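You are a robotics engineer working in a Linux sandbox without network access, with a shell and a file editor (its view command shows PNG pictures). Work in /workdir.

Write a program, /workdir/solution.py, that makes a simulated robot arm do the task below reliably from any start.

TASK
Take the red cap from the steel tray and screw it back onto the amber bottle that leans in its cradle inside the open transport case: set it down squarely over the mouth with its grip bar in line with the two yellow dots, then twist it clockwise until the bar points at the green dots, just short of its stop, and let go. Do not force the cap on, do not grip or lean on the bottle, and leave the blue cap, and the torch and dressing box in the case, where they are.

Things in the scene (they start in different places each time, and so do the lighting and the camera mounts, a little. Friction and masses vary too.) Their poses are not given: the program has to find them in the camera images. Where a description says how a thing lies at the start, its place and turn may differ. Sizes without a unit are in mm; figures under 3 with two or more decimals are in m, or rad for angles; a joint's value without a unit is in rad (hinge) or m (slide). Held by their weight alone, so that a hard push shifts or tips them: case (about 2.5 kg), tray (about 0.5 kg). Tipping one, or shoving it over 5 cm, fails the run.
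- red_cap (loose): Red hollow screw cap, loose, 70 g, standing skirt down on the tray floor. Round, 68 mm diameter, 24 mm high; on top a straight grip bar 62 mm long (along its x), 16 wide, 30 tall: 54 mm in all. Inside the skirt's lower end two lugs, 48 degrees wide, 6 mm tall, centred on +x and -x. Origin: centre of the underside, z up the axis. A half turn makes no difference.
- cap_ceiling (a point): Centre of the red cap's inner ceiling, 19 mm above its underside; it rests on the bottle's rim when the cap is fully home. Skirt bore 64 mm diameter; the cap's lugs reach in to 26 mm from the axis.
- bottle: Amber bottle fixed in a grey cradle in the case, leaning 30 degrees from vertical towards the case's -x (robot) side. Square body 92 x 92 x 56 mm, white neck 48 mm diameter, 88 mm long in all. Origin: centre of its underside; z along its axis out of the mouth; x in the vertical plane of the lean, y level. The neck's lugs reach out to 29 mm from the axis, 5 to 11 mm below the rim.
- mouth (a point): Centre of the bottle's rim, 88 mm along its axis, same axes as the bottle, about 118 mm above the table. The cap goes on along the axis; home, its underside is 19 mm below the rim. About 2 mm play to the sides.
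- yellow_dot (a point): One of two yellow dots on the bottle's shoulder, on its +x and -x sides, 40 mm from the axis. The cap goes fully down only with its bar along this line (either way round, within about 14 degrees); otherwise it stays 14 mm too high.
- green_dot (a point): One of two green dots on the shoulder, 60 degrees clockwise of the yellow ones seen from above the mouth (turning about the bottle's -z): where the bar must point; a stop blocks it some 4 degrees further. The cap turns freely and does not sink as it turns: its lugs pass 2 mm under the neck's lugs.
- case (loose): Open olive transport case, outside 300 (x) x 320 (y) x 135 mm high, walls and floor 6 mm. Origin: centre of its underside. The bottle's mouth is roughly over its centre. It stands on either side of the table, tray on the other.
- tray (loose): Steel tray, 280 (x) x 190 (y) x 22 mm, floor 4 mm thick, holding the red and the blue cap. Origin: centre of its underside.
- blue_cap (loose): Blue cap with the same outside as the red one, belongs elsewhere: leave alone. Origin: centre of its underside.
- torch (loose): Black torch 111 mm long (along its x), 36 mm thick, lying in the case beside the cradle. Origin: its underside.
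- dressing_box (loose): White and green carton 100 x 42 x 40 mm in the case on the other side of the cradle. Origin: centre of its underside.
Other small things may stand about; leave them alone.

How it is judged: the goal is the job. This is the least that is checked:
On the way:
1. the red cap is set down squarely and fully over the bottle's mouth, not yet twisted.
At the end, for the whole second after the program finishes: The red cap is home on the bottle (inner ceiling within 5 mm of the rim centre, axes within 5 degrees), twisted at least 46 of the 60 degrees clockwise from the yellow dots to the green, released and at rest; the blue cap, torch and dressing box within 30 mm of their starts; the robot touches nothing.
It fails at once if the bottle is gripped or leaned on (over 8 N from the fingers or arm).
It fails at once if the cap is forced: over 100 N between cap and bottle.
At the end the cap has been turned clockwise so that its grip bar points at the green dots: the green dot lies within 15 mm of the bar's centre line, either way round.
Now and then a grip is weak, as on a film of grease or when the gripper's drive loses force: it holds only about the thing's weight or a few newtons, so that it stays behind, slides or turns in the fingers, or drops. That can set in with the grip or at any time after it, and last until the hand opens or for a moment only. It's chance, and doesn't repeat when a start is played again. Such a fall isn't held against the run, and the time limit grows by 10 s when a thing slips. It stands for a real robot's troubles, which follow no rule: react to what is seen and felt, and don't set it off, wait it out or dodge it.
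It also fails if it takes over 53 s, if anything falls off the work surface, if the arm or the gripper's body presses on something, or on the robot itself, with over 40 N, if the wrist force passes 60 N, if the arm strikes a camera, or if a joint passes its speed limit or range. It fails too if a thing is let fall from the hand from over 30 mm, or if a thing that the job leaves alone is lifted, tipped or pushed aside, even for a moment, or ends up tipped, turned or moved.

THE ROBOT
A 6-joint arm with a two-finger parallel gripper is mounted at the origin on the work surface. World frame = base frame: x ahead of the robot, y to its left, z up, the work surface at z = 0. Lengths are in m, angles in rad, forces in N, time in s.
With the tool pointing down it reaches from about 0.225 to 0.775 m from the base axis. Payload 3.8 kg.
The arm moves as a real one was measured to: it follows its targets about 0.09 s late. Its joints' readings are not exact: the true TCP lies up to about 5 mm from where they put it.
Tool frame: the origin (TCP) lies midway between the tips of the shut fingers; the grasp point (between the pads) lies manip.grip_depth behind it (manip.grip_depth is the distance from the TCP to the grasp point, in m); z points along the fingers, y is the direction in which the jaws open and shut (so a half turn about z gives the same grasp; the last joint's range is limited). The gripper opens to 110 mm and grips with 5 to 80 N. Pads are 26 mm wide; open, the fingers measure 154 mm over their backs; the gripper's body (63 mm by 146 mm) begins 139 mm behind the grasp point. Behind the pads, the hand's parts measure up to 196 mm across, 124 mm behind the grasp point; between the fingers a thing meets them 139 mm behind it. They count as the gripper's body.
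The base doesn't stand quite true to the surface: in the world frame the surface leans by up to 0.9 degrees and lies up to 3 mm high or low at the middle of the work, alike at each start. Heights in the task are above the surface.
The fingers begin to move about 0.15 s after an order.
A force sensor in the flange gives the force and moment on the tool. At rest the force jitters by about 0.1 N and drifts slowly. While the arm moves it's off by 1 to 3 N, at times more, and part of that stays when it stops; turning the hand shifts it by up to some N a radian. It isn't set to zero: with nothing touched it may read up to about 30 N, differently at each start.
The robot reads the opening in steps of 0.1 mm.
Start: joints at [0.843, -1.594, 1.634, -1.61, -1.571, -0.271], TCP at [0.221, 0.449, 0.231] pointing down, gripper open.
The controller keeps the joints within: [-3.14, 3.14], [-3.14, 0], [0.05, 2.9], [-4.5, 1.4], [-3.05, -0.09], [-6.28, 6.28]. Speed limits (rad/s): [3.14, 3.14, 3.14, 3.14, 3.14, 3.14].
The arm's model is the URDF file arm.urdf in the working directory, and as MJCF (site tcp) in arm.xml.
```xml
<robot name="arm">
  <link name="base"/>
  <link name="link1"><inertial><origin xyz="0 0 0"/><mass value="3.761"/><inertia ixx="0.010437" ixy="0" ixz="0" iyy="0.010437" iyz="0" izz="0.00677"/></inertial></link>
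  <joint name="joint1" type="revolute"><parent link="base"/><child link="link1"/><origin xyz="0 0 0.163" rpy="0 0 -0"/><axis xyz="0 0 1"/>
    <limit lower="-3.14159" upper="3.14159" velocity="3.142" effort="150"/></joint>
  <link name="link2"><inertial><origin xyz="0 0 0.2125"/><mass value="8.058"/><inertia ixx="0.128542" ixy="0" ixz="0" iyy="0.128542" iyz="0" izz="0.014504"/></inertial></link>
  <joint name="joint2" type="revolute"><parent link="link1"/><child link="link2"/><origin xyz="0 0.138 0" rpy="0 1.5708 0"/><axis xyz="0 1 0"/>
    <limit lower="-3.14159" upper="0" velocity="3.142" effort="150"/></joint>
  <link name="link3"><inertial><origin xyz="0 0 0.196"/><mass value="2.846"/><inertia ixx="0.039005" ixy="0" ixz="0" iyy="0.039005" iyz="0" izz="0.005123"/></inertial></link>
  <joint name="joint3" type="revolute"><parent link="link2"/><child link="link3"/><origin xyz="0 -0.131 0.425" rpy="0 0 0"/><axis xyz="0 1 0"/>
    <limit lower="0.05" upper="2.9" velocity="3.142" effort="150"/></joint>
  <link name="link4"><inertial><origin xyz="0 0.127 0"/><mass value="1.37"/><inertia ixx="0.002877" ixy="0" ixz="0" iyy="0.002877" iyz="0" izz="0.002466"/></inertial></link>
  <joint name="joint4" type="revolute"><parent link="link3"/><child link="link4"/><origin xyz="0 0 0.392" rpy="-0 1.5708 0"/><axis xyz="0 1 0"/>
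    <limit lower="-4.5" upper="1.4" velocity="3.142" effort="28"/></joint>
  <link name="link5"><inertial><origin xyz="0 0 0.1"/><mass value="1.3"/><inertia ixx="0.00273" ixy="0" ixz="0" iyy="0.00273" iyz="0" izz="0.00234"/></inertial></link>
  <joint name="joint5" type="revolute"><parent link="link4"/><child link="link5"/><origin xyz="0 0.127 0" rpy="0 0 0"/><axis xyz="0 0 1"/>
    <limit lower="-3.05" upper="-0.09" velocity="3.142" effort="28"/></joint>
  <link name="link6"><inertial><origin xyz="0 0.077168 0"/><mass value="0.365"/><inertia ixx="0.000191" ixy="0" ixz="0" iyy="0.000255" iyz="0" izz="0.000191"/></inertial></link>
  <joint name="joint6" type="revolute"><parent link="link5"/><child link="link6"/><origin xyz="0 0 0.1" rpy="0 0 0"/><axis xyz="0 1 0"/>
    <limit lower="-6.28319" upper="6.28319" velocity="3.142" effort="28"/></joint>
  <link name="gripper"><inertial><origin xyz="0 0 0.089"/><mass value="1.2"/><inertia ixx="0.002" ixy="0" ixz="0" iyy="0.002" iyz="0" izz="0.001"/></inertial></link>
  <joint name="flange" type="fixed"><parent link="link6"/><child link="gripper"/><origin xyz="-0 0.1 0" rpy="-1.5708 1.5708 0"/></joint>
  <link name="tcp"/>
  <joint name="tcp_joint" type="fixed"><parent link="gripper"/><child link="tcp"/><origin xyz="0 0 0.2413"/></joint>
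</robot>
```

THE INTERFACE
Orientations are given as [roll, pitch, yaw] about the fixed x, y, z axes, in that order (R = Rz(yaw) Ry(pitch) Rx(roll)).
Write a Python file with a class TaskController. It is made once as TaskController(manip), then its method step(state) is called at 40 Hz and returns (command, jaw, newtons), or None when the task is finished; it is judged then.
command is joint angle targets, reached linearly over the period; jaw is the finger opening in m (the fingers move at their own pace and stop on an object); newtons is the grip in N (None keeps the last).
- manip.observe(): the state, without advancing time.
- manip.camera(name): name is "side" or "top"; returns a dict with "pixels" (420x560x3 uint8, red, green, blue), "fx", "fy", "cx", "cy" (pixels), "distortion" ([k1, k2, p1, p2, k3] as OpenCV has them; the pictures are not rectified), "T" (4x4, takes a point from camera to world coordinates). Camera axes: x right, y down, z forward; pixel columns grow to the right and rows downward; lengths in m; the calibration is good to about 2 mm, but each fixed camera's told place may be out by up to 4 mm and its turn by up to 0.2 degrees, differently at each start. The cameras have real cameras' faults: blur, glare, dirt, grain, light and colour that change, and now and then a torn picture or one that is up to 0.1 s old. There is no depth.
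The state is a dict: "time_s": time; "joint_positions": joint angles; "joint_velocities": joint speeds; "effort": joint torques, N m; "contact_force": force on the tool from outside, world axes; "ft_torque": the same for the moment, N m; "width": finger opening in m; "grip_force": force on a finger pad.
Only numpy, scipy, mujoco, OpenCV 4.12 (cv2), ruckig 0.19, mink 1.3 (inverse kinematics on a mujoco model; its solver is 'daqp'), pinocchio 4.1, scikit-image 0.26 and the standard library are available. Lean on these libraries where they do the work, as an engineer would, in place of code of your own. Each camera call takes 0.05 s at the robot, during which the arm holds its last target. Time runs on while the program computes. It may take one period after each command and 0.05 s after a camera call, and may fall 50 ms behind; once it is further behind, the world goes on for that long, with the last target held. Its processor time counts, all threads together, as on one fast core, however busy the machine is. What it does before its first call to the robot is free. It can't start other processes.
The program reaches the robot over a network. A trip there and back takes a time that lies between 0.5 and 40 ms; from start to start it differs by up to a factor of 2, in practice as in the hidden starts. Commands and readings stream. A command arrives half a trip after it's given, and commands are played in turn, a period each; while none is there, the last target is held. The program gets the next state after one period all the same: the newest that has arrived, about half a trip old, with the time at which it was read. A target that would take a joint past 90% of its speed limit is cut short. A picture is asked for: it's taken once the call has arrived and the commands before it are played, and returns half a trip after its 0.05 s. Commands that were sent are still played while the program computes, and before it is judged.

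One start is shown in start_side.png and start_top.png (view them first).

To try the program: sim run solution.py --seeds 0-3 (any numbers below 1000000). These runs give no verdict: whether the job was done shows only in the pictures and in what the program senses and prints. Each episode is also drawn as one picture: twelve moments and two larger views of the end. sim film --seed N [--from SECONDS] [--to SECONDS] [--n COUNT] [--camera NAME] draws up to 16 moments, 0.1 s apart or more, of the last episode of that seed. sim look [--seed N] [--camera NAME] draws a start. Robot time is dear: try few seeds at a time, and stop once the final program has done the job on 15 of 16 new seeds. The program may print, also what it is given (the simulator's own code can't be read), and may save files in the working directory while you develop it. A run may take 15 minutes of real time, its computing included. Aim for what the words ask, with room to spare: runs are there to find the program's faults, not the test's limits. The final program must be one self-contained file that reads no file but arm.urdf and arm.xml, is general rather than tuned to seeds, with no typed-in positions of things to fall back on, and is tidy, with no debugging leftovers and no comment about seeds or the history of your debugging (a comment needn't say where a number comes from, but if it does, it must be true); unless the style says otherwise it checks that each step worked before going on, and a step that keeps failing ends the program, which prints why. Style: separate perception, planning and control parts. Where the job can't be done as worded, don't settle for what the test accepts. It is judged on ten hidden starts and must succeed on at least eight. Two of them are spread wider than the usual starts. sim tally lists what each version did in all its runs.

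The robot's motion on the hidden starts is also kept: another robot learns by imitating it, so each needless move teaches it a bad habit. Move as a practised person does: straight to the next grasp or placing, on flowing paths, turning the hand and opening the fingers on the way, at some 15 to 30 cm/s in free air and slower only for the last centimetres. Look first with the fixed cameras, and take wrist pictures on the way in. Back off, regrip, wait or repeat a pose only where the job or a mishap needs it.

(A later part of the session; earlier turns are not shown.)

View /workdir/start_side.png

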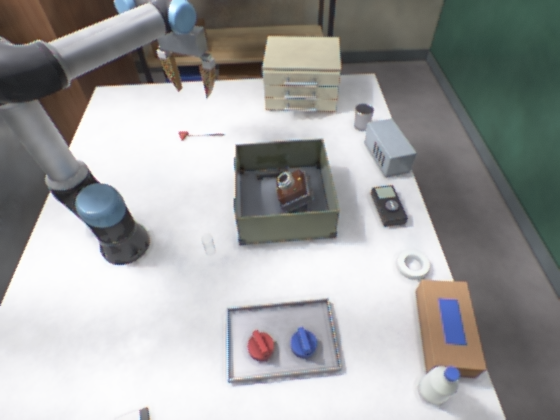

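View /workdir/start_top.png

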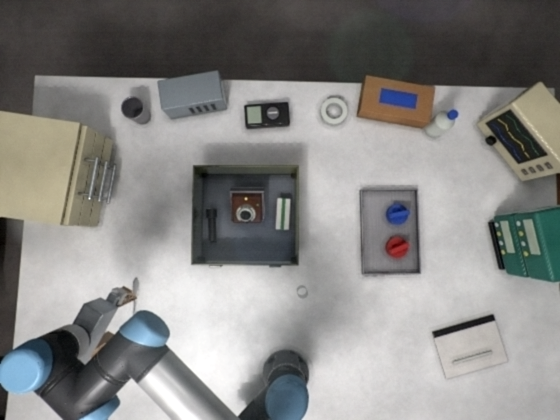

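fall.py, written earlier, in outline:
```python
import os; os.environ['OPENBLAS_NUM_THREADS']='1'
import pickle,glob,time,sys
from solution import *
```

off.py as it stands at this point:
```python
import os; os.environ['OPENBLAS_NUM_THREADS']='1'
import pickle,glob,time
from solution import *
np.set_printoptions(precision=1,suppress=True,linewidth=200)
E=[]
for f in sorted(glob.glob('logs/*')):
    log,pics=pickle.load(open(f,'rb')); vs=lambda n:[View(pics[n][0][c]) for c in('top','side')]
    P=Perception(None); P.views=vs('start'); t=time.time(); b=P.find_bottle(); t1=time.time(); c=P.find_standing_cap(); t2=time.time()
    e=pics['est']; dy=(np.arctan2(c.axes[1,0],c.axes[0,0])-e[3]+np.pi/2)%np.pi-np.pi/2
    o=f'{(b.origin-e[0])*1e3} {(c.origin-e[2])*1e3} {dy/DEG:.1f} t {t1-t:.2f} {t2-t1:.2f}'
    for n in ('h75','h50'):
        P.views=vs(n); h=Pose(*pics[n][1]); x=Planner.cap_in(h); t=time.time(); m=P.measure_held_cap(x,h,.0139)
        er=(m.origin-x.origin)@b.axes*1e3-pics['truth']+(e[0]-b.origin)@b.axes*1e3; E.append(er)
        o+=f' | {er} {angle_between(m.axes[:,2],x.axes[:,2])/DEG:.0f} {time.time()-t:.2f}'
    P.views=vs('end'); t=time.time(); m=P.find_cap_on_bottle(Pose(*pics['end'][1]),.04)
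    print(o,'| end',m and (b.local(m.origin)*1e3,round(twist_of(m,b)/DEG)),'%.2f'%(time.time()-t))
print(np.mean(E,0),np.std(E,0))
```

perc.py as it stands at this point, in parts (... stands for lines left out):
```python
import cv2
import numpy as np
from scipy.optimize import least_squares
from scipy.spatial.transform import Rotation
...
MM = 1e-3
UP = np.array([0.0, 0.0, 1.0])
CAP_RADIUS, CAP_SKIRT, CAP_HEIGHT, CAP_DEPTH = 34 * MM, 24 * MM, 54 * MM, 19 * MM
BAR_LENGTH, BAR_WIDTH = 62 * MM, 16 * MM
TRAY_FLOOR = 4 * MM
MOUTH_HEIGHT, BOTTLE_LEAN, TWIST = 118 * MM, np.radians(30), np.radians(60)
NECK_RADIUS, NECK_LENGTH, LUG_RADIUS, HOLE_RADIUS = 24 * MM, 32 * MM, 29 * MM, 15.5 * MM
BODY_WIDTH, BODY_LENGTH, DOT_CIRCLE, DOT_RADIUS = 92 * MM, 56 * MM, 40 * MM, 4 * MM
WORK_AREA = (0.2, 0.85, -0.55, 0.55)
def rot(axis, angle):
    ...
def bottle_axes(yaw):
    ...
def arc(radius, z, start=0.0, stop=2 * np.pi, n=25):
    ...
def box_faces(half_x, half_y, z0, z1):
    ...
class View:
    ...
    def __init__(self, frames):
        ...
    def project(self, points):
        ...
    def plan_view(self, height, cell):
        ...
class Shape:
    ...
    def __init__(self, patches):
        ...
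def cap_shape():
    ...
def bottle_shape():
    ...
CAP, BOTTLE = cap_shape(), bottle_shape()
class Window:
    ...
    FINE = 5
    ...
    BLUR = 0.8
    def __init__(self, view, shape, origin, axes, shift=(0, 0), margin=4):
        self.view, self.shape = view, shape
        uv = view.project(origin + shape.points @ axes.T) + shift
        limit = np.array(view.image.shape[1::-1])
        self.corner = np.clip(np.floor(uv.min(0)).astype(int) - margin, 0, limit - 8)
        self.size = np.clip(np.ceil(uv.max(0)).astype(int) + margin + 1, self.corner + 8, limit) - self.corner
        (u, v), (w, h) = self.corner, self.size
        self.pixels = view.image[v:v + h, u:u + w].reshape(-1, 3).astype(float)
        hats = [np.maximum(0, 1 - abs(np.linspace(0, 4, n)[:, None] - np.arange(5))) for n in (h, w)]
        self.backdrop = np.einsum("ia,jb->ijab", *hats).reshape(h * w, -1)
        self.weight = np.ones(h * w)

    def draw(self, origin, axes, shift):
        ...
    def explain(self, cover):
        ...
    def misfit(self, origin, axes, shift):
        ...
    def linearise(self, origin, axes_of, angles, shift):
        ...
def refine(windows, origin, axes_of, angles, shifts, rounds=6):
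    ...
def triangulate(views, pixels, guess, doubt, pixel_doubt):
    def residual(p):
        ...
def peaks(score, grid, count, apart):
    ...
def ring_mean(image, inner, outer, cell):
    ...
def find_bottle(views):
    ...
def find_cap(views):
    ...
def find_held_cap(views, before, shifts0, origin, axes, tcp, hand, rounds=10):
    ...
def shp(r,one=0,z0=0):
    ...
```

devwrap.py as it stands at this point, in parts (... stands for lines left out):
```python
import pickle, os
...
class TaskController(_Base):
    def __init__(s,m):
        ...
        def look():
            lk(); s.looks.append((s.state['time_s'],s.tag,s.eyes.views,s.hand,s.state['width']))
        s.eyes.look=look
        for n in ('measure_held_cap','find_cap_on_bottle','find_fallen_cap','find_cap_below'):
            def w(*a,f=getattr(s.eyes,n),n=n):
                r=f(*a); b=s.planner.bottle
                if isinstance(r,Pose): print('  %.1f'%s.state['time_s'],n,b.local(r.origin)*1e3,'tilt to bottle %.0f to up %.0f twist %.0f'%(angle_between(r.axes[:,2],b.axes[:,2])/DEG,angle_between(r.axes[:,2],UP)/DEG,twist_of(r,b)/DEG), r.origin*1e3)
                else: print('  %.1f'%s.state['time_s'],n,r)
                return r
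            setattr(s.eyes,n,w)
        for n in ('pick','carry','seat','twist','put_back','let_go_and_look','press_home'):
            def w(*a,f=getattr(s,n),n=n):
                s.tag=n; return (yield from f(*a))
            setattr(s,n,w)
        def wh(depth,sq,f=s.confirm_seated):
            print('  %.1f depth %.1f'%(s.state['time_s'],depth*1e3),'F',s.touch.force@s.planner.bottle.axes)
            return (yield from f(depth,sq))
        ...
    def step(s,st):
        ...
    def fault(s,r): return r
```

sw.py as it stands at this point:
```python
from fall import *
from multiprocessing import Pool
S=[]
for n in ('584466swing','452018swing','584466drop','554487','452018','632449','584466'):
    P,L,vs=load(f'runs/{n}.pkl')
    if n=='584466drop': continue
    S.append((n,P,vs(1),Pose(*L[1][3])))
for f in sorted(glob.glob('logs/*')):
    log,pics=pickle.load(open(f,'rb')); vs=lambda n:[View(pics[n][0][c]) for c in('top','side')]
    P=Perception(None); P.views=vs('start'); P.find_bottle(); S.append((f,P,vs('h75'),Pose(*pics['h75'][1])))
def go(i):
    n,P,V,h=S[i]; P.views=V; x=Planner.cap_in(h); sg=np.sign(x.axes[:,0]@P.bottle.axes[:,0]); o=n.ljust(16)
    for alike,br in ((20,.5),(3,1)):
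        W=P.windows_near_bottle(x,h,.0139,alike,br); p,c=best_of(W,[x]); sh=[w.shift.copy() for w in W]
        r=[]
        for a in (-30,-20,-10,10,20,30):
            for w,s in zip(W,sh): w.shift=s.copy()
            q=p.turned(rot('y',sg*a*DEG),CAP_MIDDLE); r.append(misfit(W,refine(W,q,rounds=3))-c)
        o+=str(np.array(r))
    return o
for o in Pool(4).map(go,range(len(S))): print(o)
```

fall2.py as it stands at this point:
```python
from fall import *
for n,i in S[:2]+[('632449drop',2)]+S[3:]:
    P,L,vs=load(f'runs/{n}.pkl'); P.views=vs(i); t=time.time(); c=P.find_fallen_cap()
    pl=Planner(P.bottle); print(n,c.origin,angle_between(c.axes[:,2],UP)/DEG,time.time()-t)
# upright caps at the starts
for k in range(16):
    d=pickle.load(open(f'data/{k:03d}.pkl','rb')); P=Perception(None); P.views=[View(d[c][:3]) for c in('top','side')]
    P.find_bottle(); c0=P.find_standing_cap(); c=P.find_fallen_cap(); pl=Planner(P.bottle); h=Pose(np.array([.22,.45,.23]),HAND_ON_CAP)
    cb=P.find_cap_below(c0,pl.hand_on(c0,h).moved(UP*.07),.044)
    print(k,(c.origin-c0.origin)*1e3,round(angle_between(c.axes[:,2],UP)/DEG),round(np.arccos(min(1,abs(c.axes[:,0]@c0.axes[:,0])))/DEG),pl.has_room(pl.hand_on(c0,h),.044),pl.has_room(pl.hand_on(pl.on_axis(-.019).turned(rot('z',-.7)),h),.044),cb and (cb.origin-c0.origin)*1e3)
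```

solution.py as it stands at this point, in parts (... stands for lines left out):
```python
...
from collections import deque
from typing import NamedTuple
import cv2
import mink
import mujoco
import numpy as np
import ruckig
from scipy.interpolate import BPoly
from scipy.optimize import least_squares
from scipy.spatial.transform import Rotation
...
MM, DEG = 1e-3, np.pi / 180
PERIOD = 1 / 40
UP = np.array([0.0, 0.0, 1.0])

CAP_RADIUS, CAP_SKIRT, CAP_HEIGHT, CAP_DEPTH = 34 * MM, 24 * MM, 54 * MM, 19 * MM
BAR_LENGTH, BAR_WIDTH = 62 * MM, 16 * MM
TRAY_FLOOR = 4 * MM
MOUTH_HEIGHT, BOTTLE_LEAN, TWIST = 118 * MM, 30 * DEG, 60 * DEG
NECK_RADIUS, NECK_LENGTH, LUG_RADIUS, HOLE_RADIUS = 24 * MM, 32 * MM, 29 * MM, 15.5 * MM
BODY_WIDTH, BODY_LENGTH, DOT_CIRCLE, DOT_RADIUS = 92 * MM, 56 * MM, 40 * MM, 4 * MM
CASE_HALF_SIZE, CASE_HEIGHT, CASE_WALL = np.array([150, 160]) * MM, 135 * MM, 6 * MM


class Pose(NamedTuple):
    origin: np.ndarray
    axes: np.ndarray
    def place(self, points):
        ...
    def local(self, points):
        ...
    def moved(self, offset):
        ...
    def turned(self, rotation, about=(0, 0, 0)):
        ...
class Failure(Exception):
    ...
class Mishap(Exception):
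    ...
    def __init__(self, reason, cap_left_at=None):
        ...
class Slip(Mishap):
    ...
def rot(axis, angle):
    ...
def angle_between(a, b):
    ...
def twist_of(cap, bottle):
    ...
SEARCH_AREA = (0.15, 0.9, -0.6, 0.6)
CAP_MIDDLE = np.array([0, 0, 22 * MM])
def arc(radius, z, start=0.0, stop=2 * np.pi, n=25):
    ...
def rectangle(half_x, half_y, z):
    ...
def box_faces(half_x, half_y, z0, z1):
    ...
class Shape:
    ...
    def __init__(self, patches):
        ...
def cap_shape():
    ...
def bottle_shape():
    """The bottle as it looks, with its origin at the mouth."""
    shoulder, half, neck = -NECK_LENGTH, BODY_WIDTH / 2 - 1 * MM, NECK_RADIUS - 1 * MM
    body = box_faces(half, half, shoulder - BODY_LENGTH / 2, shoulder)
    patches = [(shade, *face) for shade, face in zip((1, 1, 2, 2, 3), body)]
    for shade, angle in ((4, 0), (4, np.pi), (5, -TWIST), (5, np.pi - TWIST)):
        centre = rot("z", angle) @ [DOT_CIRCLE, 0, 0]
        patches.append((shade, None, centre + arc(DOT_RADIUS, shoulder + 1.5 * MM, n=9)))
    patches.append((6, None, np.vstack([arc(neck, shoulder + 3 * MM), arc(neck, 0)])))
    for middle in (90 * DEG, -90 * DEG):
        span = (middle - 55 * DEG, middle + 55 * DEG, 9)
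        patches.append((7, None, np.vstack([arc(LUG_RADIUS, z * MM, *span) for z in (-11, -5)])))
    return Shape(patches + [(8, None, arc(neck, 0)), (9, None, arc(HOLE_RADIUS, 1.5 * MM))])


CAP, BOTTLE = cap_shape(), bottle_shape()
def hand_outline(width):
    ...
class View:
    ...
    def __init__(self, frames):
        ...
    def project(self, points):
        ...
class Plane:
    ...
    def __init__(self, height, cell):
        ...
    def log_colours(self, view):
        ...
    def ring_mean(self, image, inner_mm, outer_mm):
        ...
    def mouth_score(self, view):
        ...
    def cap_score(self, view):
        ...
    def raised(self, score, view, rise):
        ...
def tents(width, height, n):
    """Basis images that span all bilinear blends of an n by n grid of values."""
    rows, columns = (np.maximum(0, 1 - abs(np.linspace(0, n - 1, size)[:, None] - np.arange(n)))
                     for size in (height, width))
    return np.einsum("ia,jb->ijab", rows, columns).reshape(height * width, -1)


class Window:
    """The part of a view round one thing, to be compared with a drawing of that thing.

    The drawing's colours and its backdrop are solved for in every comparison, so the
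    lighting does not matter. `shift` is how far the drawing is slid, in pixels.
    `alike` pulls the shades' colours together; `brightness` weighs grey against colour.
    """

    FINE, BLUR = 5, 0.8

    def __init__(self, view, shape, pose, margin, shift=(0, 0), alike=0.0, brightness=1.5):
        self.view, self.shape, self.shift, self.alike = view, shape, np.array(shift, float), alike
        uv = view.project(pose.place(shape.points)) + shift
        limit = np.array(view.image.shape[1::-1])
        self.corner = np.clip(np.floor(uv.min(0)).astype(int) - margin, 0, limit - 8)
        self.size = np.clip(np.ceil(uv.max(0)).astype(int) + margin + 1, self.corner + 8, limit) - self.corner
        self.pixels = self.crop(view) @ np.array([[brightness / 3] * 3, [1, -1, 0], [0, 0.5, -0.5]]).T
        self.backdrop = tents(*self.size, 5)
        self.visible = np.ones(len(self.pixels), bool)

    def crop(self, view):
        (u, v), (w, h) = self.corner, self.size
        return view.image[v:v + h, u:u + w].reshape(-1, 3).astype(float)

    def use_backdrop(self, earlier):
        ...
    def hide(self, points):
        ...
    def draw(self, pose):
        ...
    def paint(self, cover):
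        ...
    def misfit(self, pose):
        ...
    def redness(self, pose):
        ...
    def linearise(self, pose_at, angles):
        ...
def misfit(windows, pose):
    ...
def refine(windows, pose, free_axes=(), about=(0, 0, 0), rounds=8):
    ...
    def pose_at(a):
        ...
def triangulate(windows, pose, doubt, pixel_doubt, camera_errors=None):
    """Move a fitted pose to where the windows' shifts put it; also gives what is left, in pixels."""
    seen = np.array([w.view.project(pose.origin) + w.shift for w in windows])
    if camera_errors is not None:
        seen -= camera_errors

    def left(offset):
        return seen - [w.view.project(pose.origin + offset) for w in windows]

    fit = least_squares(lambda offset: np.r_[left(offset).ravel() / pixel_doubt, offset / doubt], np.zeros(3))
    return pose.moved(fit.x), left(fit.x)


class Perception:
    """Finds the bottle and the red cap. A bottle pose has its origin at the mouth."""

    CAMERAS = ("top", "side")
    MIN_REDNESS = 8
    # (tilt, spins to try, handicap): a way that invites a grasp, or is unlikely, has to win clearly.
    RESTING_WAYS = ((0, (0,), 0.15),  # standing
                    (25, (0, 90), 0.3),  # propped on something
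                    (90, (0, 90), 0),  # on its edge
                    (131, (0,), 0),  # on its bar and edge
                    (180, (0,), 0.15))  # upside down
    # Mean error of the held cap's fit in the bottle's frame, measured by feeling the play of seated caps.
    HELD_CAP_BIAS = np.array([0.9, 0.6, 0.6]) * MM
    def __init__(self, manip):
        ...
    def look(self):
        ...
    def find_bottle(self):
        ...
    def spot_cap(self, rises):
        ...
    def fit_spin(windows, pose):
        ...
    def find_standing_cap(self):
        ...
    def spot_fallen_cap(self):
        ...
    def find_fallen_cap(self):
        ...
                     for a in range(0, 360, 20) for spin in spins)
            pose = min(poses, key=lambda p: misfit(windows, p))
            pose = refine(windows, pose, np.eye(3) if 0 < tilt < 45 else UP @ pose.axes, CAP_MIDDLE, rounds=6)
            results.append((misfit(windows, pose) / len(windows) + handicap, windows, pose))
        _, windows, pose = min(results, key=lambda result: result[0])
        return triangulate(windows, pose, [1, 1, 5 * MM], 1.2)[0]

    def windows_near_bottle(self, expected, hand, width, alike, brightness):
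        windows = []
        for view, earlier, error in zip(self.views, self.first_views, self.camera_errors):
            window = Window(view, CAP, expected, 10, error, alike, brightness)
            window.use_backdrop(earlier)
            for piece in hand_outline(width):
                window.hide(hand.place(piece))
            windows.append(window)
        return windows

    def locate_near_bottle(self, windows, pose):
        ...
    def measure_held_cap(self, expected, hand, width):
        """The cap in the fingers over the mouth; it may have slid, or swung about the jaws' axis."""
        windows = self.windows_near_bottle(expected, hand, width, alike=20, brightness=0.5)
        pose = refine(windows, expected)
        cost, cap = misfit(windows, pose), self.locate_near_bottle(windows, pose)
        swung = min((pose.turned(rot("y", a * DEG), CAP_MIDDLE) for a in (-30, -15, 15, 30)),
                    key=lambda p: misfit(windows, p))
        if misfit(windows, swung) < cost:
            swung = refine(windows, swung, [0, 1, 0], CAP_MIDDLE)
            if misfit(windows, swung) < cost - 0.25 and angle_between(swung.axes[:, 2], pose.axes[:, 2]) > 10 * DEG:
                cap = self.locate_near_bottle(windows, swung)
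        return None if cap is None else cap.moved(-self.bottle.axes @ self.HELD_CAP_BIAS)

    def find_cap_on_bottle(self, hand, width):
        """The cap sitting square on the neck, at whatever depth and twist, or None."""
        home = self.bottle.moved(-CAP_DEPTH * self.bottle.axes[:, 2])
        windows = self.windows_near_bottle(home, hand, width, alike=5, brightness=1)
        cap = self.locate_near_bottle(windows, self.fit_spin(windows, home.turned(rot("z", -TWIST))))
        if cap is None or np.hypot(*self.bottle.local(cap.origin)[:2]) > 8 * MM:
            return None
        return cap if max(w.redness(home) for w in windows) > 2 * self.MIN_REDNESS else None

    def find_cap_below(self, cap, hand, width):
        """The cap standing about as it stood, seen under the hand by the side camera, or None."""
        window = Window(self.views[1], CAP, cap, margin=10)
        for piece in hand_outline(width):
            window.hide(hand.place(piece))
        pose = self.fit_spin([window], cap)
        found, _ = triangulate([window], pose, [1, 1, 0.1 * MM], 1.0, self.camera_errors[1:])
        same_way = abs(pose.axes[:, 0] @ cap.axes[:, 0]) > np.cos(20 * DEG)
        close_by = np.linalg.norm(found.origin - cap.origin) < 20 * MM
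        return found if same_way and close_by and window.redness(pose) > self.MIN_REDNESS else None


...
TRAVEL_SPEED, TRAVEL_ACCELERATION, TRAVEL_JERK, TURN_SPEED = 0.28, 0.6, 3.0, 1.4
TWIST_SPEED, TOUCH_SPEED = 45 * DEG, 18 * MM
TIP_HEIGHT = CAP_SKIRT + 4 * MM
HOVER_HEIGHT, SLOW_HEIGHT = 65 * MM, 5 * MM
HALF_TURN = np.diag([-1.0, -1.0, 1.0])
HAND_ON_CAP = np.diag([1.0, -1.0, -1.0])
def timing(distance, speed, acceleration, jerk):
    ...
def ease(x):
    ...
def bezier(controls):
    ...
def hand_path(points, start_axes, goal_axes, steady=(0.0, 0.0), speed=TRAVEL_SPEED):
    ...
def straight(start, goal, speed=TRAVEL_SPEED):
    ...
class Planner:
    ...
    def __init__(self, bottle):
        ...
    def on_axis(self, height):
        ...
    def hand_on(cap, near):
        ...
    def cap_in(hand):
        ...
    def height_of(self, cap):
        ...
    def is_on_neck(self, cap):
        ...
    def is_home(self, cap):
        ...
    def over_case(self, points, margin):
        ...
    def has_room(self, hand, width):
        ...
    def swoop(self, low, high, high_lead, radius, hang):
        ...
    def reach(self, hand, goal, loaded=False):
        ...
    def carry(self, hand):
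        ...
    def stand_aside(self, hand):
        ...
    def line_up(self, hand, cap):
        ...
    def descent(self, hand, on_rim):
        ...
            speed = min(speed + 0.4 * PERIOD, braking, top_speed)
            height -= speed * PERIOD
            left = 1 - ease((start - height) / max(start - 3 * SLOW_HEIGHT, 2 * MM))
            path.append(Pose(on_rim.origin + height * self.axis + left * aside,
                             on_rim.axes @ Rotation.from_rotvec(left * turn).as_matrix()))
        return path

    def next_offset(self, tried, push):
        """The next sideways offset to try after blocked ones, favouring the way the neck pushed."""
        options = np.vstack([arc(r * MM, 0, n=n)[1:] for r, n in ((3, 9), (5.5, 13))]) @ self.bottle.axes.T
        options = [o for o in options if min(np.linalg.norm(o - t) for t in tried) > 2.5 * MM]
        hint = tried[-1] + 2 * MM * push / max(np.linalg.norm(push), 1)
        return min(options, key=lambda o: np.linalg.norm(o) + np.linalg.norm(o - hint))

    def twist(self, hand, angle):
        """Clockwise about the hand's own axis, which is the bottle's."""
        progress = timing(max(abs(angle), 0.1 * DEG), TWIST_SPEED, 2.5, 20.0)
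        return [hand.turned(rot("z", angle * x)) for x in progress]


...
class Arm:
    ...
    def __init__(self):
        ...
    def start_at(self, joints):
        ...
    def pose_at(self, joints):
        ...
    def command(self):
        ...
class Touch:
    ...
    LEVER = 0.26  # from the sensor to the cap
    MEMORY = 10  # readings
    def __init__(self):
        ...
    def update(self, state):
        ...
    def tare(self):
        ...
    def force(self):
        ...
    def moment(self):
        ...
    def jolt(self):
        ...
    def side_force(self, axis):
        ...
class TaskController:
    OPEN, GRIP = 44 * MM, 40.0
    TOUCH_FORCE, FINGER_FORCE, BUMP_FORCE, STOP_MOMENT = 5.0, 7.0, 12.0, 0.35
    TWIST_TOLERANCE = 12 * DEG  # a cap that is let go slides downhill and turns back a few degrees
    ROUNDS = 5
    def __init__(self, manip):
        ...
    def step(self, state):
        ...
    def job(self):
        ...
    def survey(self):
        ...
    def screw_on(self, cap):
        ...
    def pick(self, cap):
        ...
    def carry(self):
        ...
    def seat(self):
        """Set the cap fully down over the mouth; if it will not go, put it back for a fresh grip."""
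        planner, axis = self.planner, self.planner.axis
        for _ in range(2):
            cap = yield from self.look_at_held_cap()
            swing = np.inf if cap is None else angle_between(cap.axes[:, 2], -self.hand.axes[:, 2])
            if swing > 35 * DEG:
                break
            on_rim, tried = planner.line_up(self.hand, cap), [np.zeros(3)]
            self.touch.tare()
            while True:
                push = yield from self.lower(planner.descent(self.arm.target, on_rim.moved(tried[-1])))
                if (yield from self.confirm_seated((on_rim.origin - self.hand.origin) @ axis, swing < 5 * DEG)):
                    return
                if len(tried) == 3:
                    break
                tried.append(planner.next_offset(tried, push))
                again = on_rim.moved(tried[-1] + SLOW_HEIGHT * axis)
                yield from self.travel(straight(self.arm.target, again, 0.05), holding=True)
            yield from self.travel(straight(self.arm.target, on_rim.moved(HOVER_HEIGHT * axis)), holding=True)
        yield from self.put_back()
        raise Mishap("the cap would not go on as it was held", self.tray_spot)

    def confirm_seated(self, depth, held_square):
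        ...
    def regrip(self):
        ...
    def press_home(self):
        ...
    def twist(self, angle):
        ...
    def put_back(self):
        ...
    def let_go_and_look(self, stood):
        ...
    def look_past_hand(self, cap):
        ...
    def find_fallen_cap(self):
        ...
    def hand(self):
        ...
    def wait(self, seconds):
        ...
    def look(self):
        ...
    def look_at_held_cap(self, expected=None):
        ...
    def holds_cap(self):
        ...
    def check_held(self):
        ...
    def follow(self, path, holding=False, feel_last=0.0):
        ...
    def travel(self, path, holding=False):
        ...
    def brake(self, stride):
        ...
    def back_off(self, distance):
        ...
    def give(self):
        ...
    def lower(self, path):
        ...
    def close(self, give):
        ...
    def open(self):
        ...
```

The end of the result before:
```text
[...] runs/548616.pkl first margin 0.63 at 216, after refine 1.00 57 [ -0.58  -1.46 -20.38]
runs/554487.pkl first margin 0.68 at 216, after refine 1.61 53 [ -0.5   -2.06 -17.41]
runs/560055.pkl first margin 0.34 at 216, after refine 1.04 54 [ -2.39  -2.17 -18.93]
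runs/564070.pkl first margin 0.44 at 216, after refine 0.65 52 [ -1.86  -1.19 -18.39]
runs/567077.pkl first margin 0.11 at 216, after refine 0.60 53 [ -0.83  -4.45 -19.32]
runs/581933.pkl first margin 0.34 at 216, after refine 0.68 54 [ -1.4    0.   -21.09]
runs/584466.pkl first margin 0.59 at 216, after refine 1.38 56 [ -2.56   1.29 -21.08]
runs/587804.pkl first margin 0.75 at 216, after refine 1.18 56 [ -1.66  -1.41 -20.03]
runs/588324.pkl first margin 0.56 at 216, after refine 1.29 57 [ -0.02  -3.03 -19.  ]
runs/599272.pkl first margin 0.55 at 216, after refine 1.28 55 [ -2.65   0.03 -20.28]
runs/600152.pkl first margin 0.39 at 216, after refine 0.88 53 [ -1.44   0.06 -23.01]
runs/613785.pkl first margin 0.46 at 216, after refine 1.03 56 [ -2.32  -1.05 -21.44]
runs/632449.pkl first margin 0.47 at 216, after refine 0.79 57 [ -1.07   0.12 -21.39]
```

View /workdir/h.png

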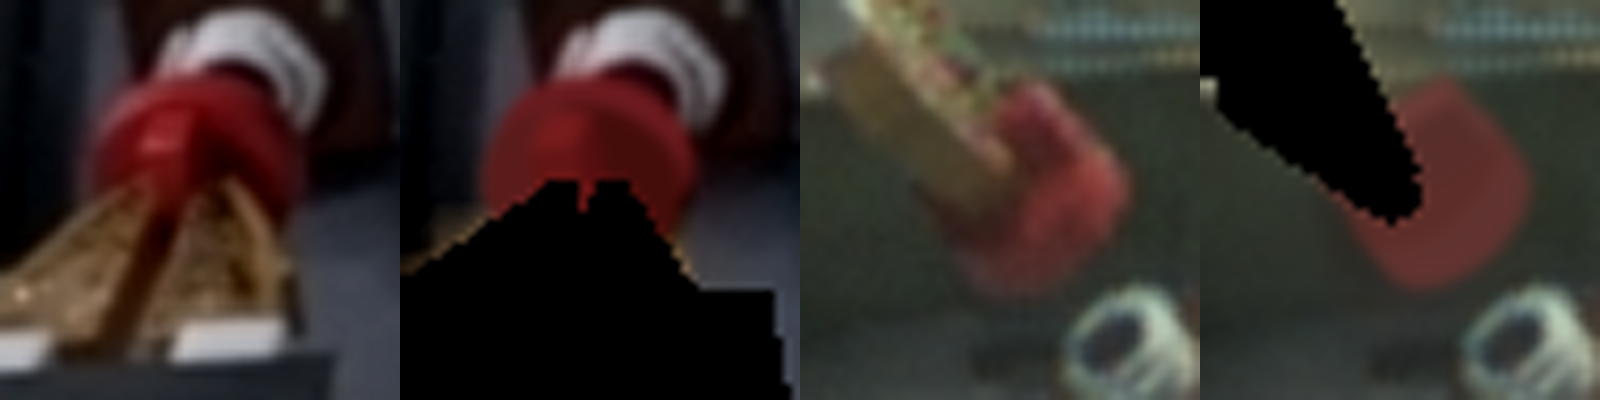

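```bash
cd /workdir; cat > lg.py <<'E'
from fall import *
from multiprocessing import Pool
np.set_printoptions(precision=1)
D=[]
for f in sorted(glob.glob('logs/*')):
    log,pics=pickle.load(open(f,'rb')); vs=lambda n:[View(pics[n][0][c]) for c in('top','side')]
    P=Perception(None); P.views=vs('start'); b=P.find_bottle()
    for n in('h75','h50'): D.append((P,vs(n),Pose(*pics[n][1]),pics['truth']-(pics['est'][0]-b.origin)@b.axes*1e3))
P,L,vs=load('runs/548616.pkl'); D.append((P,vs(1),Pose(*L[1][3]),np.array([8.3,-2.8,4.9])))
def go(o):
    k,alike,br=o; E=[]; crop=Window.crop
    if k: Window.crop=lambda s,v:(k+100)*np.log(1+crop(s,v)/k)
    for P,V,h,tr in D:
        P.views=V; x=Planner.cap_in(h); W=P.windows_near_bottle(x,h,.0139,alike,br); refine(W,x,rounds=10)
        E.append((P.locate_near_bottle(W,x).origin-x.origin)@P.bottle.axes*1e3-tr)
    Window.crop=crop; E=np.array(E); m=E[:-1].mean(0)
    return f'{o} mean {m} sd {np.round(E[:-1].std(0),2).tolist()} max {abs(E[:-1]-m).max(0)} s304 {E[-1]-m}'
print('\n'.join(Pool(4).map(go,[(k,a,b) for k in (0,80,25) for a in (20,100) for b in (.3,.6)])))
E
python lg.py
```

```text
(0, 20, 0.3) mean [1.2 0.7 0.6] sd [0.76, 0.76, 1.31] max [2.  1.6 3.3] s304 [-1.4  3.6 -2.2]
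(0, 20, 0.6) mean [0.9 0.7 0.8] sd [0.82, 0.7, 1.38] max [1.7 1.8 3.2] s304 [-1.   3.4 -2.2]
(0, 100, 0.3) mean [0.8 0.7 1. ] sd [0.76, 1.16, 1.27] max [1.6 3.2 2.8] s304 [ 0.5  2.2 -2. ]
(0, 100, 0.6) mean [0.8 0.7 1.2] sd [0.82, 0.97, 1.28] max [1.8 2.5 2.4] s304 [ 0.2  2.1 -1.8]
(80, 20, 0.3) mean [1.2 0.9 0.6] sd [1.14, 0.76, 1.49] max [1.8 2.1 3.1] s304 [-0.8  1.2 -1.2]
(80, 20, 0.6) mean [1.  0.9 0.8] sd [1.14, 0.87, 1.74] max [2.2 2.5 3.6] s304 [-0.4  0.9 -1.2]
(80, 100, 0.3) mean [0.8 0.8 0.9] sd [0.96, 0.91, 1.54] max [1.8 2.2 3.4] s304 [ 0.1  0.7 -1.1]
(80, 100, 0.6) mean [0.7 0.8 1. ] sd [1.03, 0.84, 1.65] max [2.1 2.4 3.1] s304 [ 0.2  0.4 -0.9]
(25, 20, 0.3) mean [1.2 1.  0.6] sd [1.45, 1.0, 1.88] max [2.7 2.7 4.3] s304 [-0.2 -0.4 -0.6]
(25, 20, 0.6) mean [1.  0.9 0.9] sd [1.4, 1.11, 2.15] max [2.4 2.9 4.6] s304 [ 0.2 -0.5 -0.7]
(25, 100, 0.3) mean [0.7 0.9 0.9] sd [1.19, 0.87, 1.92] max [2.2 2.6 4. ] s304 [-0.1 -0.3 -0.5]
(25, 100, 0.6) mean [0.6 0.9 1. ] sd [1.26, 0.97, 2.09] max [2.3 2.9 4. ] s304 [ 0.3 -0.6 -0.4]
```

```bash
cd /workdir; sed -i 's/for k in (0,80,25) for a in (20,100) for b in (.3,.6)/for k in (150,250) for a in (30,60) for b in (.5,)/' lg.py; python lg.py
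python - <<'E'
s=open('solution.py').read()
def rep(a,b,n=1):
    global s
    assert s.count(a)>=1,a
    s=s.replace(a,b)
rep('''    `alike` pulls the shades' colours together; `brightness` weighs grey against colour.
''','''    `alike` pulls the shades' colours together; `brightness` weighs grey against colour;
    above the grey level `knee` the picture is compressed, which brings out shadowed edges.
''')
rep('alike=0.0, brightness=1.5):','alike=0.0, brightness=1.5, knee=1e6):')
rep('self.view, self.shape, self.shift, self.alike = view, shape, np.array(shift, float), alike','self.view, self.shape, self.alike, self.knee = view, shape, alike, knee\n        self.shift = np.array(shift, float)')
rep('''        return view.image[v:v + h, u:u + w].reshape(-1, 3).astype(float)
''','''        pixels = view.image[v:v + h, u:u + w].reshape(-1, 3).astype(float)
        return (self.knee + 100) * np.log1p(pixels / self.knee)
''')
rep('width, alike, brightness):','width, **settings):'); rep('10, error, alike, brightness)','10, error, **settings)')
rep('alike=20, brightness=0.5)','alike=50, brightness=0.5, knee=150)')
rep('np.array([0.9, 0.6, 0.6])','np.array([0.9, 0.8, 0.8])')
a=s.index('    def find_cap_on_bottle'); b=s.index('    def find_cap_below')
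s=s[:a]+'''    def find_cap_on_bottle(self, hand, width):
        """The cap sitting square on the neck, or None. Unless it clearly isn't, it is twisted as the hand is."""
        home = self.bottle.moved(-CAP_DEPTH * self.bottle.axes[:, 2])
        windows = self.windows_near_bottle(home, hand, width, alike=5, brightness=1)
        pose = refine(windows, home.turned(rot("z", -twist_of(hand, self.bottle))), UP)
        cost, cap = misfit(windows, pose), self.locate_near_bottle(windows, pose)
        other = self.fit_spin(windows, pose)
        if misfit(windows, other) < cost - 0.2:
            cap = self.locate_near_bottle(windows, other)
        if cap is None or np.hypot(*self.bottle.local(cap.origin)[:2]) > 8 * MM:
            return None
        return cap if max(w.redness(home) for w in windows) > 2 * self.MIN_REDNESS else None

'''+s[b:]
a=s.index('    def next_offset'); b=s.index('    def twist(self, hand, angle)')
s=s[:a]+'''    def next_offset(self, tried, depth, push):
        """The next sideways offset to try after blocked ones, favouring the way the neck pushed.

        The rim stops a cap that is off along its bar, the neck's lugs one that is off across it.
        """
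        reluctance = self.bottle.axes * ([2, 1, 1] if depth > LUG_DEPTH / 2 else [1, 2, 1])
        options = np.vstack([arc(r * MM, 0, n=n)[1:] for r, n in ((3, 9), (5.5, 13))]) @ self.bottle.axes.T
        options = [o for o in options if min(np.linalg.norm(o - t) for t in tried) > 2.5 * MM]
        hint = tried[-1] + 2 * MM * push / max(np.linalg.norm(push), 1)
        return min(options, key=lambda o: np.linalg.norm(o @ reluctance) + np.linalg.norm(o - hint) / 4)

'''+s[b:]
rep('''                if (yield from self.confirm_seated((on_rim.origin - self.hand.origin) @ axis, swing < 5 * DEG)):''','''                depth = (on_rim.origin - self.hand.origin) @ axis
                if (yield from self.confirm_seated(depth, held_square=swing < 5 * DEG)):''')
rep('next_offset(tried, push))','next_offset(tried, depth, push))')
rep('''                tried.append(planner.next''','''                print("Recovering: the cap is blocked on the neck.")
                tried.append(planner.next''')
rep('''NECK_RADIUS, NECK_LENGTH, LUG_RADIUS, HOLE_RADIUS = 24 * MM, 32 * MM, 29 * MM, 15.5 * MM
''','''NECK_RADIUS, NECK_LENGTH, HOLE_RADIUS = 24 * MM, 32 * MM, 15.5 * MM
LUG_RADIUS, LUG_DEPTH, LUG_HEIGHT = 29 * MM, 5 * MM, 6 * MM
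''')
rep('''        patches.append((7, None, np.vstack([arc(LUG_RADIUS, z * MM, *span) for z in (-11, -5)])))''','''        lug = [arc(LUG_RADIUS, -depth, *span) for depth in (LUG_DEPTH, LUG_DEPTH + LUG_HEIGHT)]
        patches.append((7, None, np.vstack(lug)))''')
open('solution.py','w').write(s)
d=open('devwrap.py').read().replace('def wh(depth,sq,','def wh(depth,held_square,').replace('f(depth,sq)','f(depth,held_square)'); open('devwrap.py','w').write(d)
E
python off.py | sed 's/.* t [0-9. ]*|//' ; cat > an2.py <<'E'
from fall import *
for n in ('584466swing','483062swing','480697','548616'):
    P,L,vs=load(f'runs/{n}.pkl'); P.views=vs(1); h=Pose(*L[1][3]); x=Planner.cap_in(h); c=P.measure_held_cap(x,h,.0139)
    P.views=vs(-1); e=P.find_cap_on_bottle(Pose(*L[-1][3]),L[-1][4])
    print(n,P.bottle.local(c.origin)*1e3,angle_between(c.axes[:,2],x.axes[:,2])/DEG,twist_of(e,P.bottle)/DEG)
for n,i in (('538689drop',2),('511122drop',2)):
    P,L,vs=load(f'runs/{n}.pkl'); P.views=vs(i); print(n,P.find_cap_on_bottle(Pose(*L[i][3]),L[i][4]))
E
python an2.py; awk 'length>120{print FILENAME": "FNR}' solution.py
```

```text
(150, 30, 0.5) mean [0.9 0.8 0.8] sd [1.0, 0.77, 1.49] max [1.9 2.2 3.1] s304 [-0.5  1.7 -1.5]
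(150, 60, 0.5) mean [0.8 0.8 0.9] sd [0.95, 0.8, 1.43] max [1.9 2.1 2.8] s304 [-0.   1.3 -1.3]
(250, 30, 0.5) mean [1.  0.8 0.8] sd [0.93, 0.75, 1.4] max [1.9 2.  3. ] s304 [-0.6  2.2 -1.8]
(250, 60, 0.5) mean [0.8 0.8 0.9] sd [0.91, 0.82, 1.37] max [1.9 1.9 2.8] s304 [-0.1  1.8 -1.6]
 [-0.2 -0.  -1.2] 0 0.16 | [-0.1  0.4 -1.1] 0 0.20 | end (array([ -0.9,   0.1, -20.9]), 57) 1.03
 [-0.7  1.3 -2.7] 0 0.31 | [-1.9  1.4 -2.4] 0 0.31 | end (array([ -1.9,  -0.6, -19.8]), 57) 1.21
 [ 1.2 -0.6  1.2] 0 0.38 | [ 1.3 -0.2  3.1] 0 0.37 | end (array([ -2.3,  -1.3, -19.3]), 55) 1.72
 [-1.9  0.8 -0.7] 0 0.31 | [-0.3  0.5  0.7] 0 0.23 | end (array([  2.1,  -3.5, -19.6]), 59) 0.84
 [ 0.7 -0.5  1.4] 0 0.24 | [ 0.3 -0.6  0.7] 0 0.22 | end (array([ -3. ,   0.3, -23.2]), 55) 0.83
 [ 1.1 -0.   2. ] 0 0.27 | [1. 0. 2.] 0 0.27 | end (array([ -2.4,   1. , -21. ]), 55) 0.78
 [0.4 0.2 0.5] 0 0.24 | [-0.3 -0.6  0. ] 0 0.25 | end (array([ -3.1,   0.1, -21.5]), 56) 0.88
 [ 1.6 -0.6  0.7] 0 0.31 | [ 1.  -1.   2.1] 0 0.24 | end (array([ -1.9,  -1.6, -16.9]), 55) 1.42
 [-1.3  0.2 -0.8] 0 0.19 | [ 0.3 -0.7  0.5] 0 0.21 | end (array([ -2.5,  -0. , -19. ]), 55) 0.72
 [-0.2 -0.2 -0.4] 0 0.23 | [-0.4 -0.4  0.7] 0 0.24 | end (array([ -2.3,  -0.3, -20.7]), 57) 0.91
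 [-1.2 -0.8 -1.1] 0 0.37 | [ 0.4 -1.  -0.7] 0 0.28 | end (array([ -0.3,  -0.5, -21.9]), 56) 0.74
 [-0.9  0.4 -0.3] 0 0.26 | [-0.6  2.  -2. ] 0 0.31 | end (array([  0. ,  -0.1, -20.8]), 56) 1.02
[-0.  -0.   0.1] [1.  0.8 1.5]
584466swing [-17.05  -1.83  61.03] 16.885049772624654 55.364376774244796
483062swing [13.95 -4.05 68.8 ] 16.226001679081158 56.67138707744726
480697 [-7.24 -4.49 62.46] 0.0 54.85333508259373
548616 [ 7.79 -1.4  68.55] 0.0 57.57748942237587
538689drop None
511122drop None
```

```bash
cd /workdir; sim run solution.py --seeds 400-415 | grep -v -E "printed:|drawn" | sed 's/(forces smoothed.*limit)//'; sim tally | tail -1; ls pics | grep _40[0-1]
python - <<'E'
import ast,re
s=open('/workdir/solution.py').read(); t=ast.parse(s)
names={n.name for n in ast.walk(t) if isinstance(n,(ast.FunctionDef,ast.ClassDef))}|{n.id for n in ast.walk(t) if isinstance(n,ast.Name) and n.id.isupper()}
print('unused:',[n for n in names if len(re.findall(r'\b'+n+r'\b',s))<2], len(s.splitlines()))
E
grep -n "#" solution.py
```

```text
seed 400: ran (14.88 s, 1.11 s of it while the program computed)
  peaks : {'wrist_N': 9.81, 'joint_speed': 0.49}
    Done: the cap is home and seen twisted 54 degrees.
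seed 401: ran (20.82 s, 1.27 s of it while the program computed)
  peaks : {'wrist_N': 10.94, 'joint_speed': 0.65}
    Recovering: the cap sits askew in the fingers.
    Done: the cap is home and seen twisted 55 degrees.
seed 402: ran (14.92 s, 1.15 s of it while the program computed)
  peaks : {'wrist_N': 10.28, 'joint_speed': 0.33}
    Done: the cap is home and seen twisted 55 degrees.
seed 403: ran (14.47 s, 1.13 s of it while the program computed)
  peaks : {'wrist_N': 11.27, 'joint_speed': 0.58}
    Done: the cap is home and seen twisted 56 degrees.
seed 404: ran (14.7 s, 0.47 s of it while the program computed)
  peaks : {'wrist_N': 9.45, 'joint_speed': 0.51}
    Done: the cap is home and seen twisted 57 degrees.
seed 405: ran (15.18 s, 1.2 s of it while the program computed)
  peaks : {'wrist_N': 11.84, 'joint_speed': 0.3}
    Done: the cap is home and seen twisted 52 degrees.
seed 406: ran (14.85 s, 0.63 s of it while the program computed)
  peaks : {'wrist_N': 11.47, 'joint_speed': 0.38}
    Done: the cap is home and seen twisted 53 degrees.
seed 407: ran (15.67 s, 0.62 s of it while the program computed)
  peaks : {'wrist_N': 10.85, 'joint_speed': 0.51}
    Done: the cap is home and seen twisted 57 degrees.
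seed 408: ran (16.09 s, 0.92 s of it while the program computed)
  peaks : {'wrist_N': 9.63, 'joint_speed': 0.32}
    Done: the cap is home and seen twisted 55 degrees.
seed 409: ran (16.04 s, 1.15 s of it while the program computed)
  peaks : {'wrist_N': 12.09, 'joint_speed': 0.52}
    Done: the cap is home and seen twisted 57 degrees.
seed 410: ran (15.22 s, 1.04 s of it while the program computed)
  peaks : {'wrist_N': 9.39, 'joint_speed': 0.29}
    Done: the cap is home and seen twisted 55 degrees.
seed 411: ran (15.13 s, 1.28 s of it while the program computed)
  peaks : {'wrist_N': 12.52, 'joint_speed': 0.27}
    Done: the cap is home and seen twisted 54 degrees.
seed 412: ran (16.44 s, 0.51 s of it while the program computed)
  peaks : {'wrist_N': 9.81, 'joint_speed': 0.38}
    Done: the cap is home and seen twisted 55 degrees.
seed 413: ran (14.63 s, 0.88 s of it while the program computed)
  peaks : {'wrist_N': 11.02, 'joint_speed': 0.64}
    Done: the cap is home and seen twisted 57 degrees.
seed 414: ran (15.07 s, 0.71 s of it while the program computed)
  peaks : {'wrist_N': 10.66, 'joint_speed': 0.48}
    Done: the cap is home and seen twisted 55 degrees.
seed 415: ran (15.8 s, 0.88 s of it while the program computed)
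  peaks : {'wrist_N': 10.2, 'joint_speed': 0.35}
    Done: the cap is home and seen twisted 59 degrees.
16 run
version 30, solution.py as it stands: 16 runs, on seeds 400-415; peak wrist force 12 N, highest fall 0 mm, largest shift of a thing to be left alone 1 mm
film_155_400.png
film_155_401.png
unused: ['TaskController'] 1072
87:# ======================================================================== perception
371:    # (tilt, spins to try, handicap): a way that invites a grasp, or is unlikely, has to win clearly.
372:    RESTING_WAYS = ((0, (0,), 0.15),  # standing
373:                    (25, (0, 90), 0.3),  # propped on something
374:                    (90, (0, 90), 0),  # on its edge
375:                    (131, (0,), 0),  # on its bar and edge
376:                    (180, (0,), 0.15))  # upside down
377:    # Mean error of the held cap's fit in the bottle's frame, measured by feeling the play of seated caps.
517:# ======================================================================== planning
687:# ======================================================================== control
721:    LEVER = 0.26  # from the sensor to the cap
722:    MEMORY = 10  # readings
754:    TWIST_TOLERANCE = 12 * DEG  # a cap that is let go slides downhill and turns back a few degrees
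777:    # ---- the job; each generator yields once per control period
972:    # ---- moves
```

View /workdir/pics/film_155_401.png

```bash
cd /workdir; python - <<'E'
import cv2,numpy as np
T=[cv2.imread(f'pics/film_155_{s}.png')[675+110:675+300,130:470] for s in range(400,416)]
cv2.imwrite('h.png',cv2.resize(np.vstack([np.hstack(T[i:i+4]) for i in range(0,16,4)]),None,fx=1.4,fy=1.4,interpolation=cv2.INTER_CUBIC))
E
mkdir -p dev_files; for f in *; do case $f in solution.py|arm.*|start_*.png|pics|dev_files|h.png) ;; *) mv $f dev_files/;; esac; done; ls
```

View /workdir/h.png

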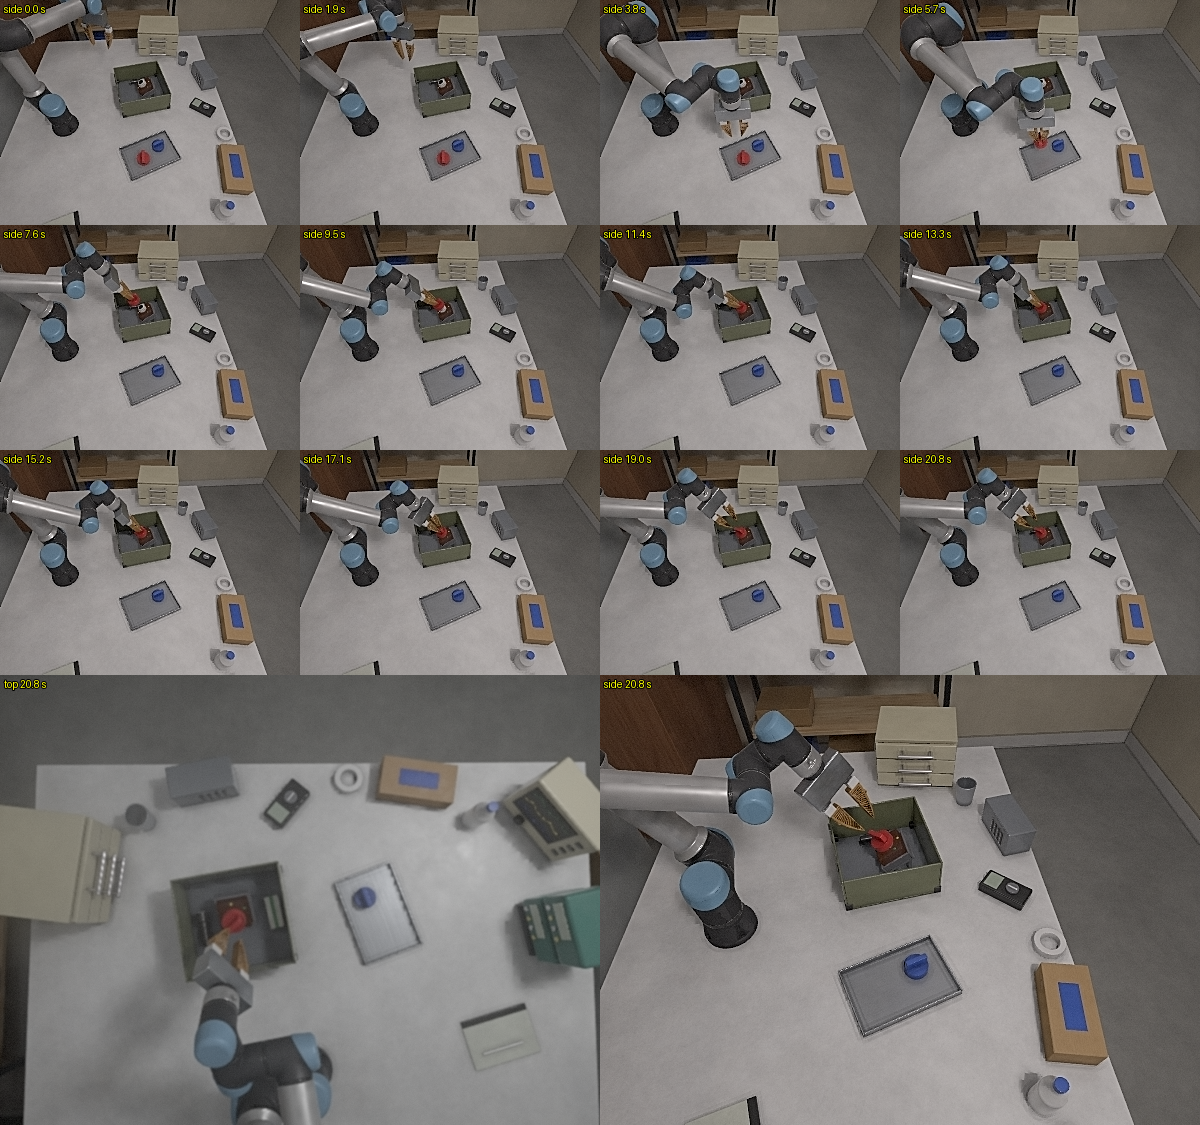

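```text
arm.urdf
arm.xml
dev_files
h.png
pics
solution.py
start_side.png
start_top.png
```

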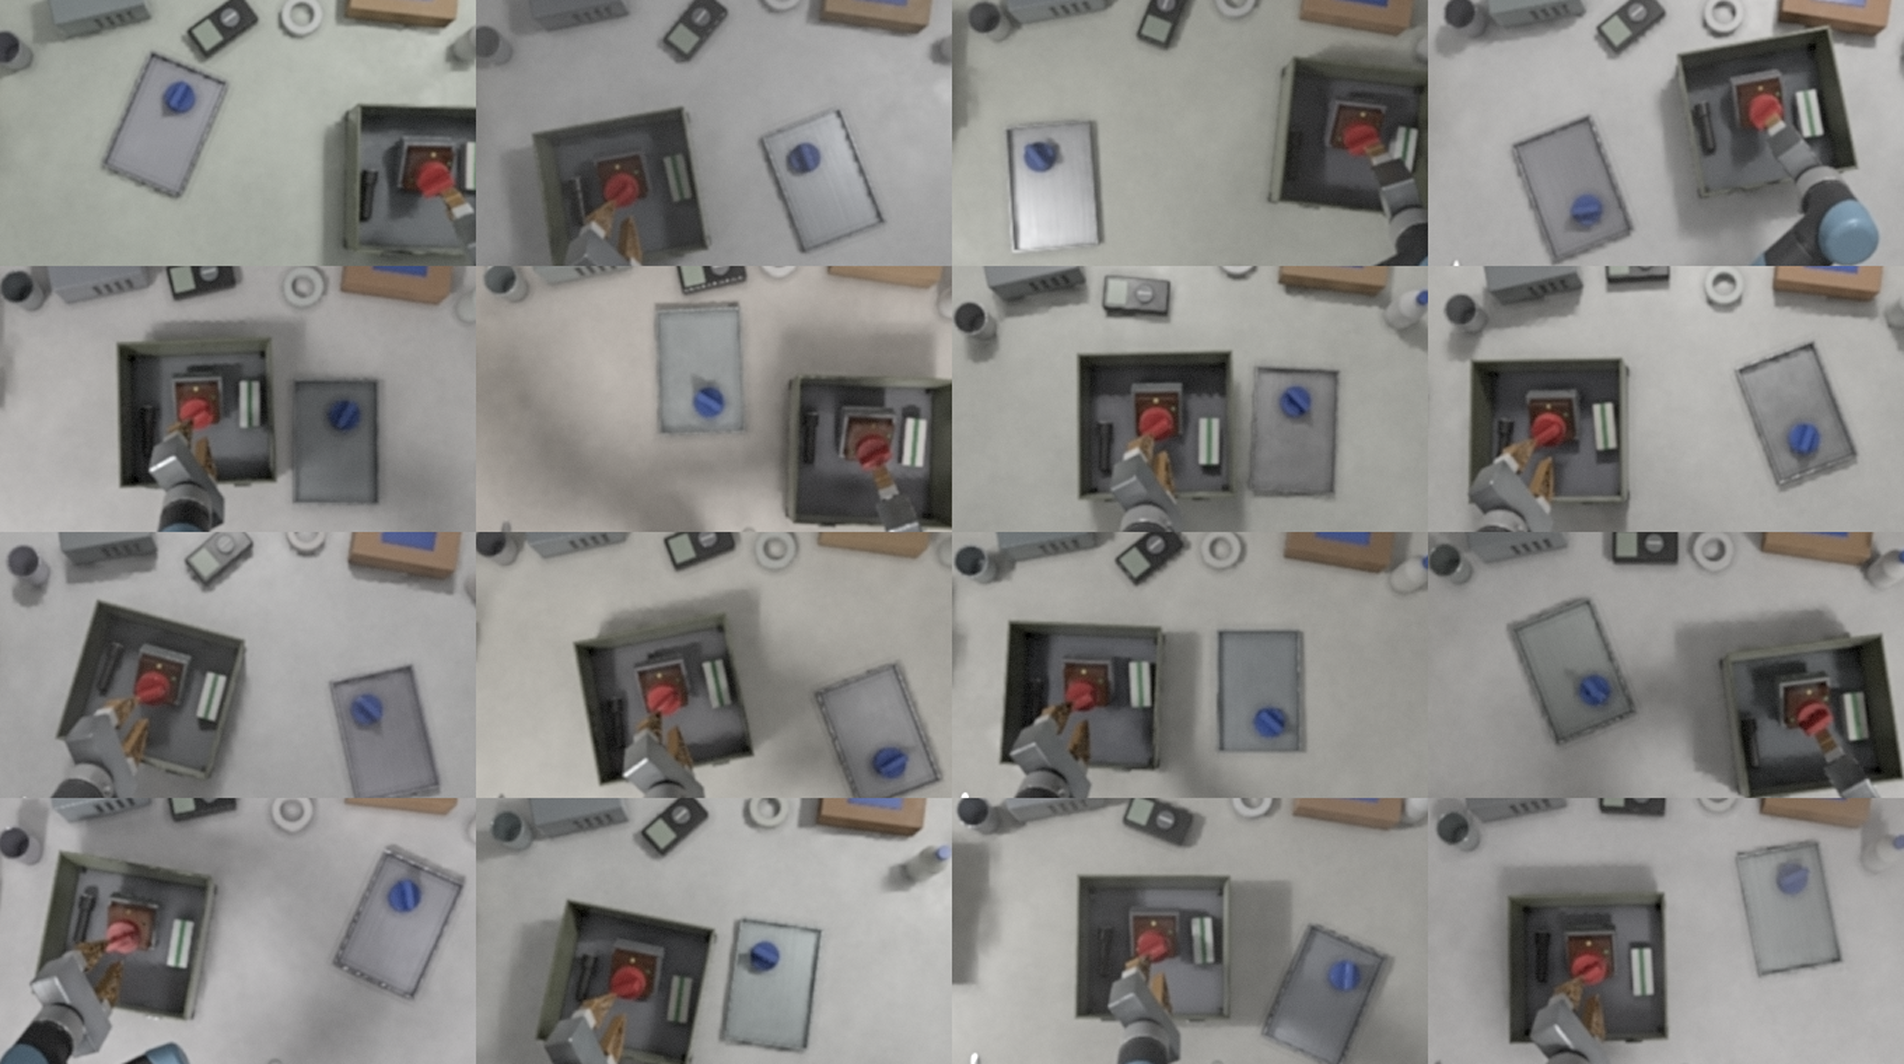

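```bash
cd /workdir; mv h.png dev_files/; sim tally | tail -1
```

```text
version 30, solution.py as it stands: 16 runs, on seeds 400-415; peak wrist force 12 N, highest fall 0 mm, largest shift of a thing to be left alone 1 mm
```

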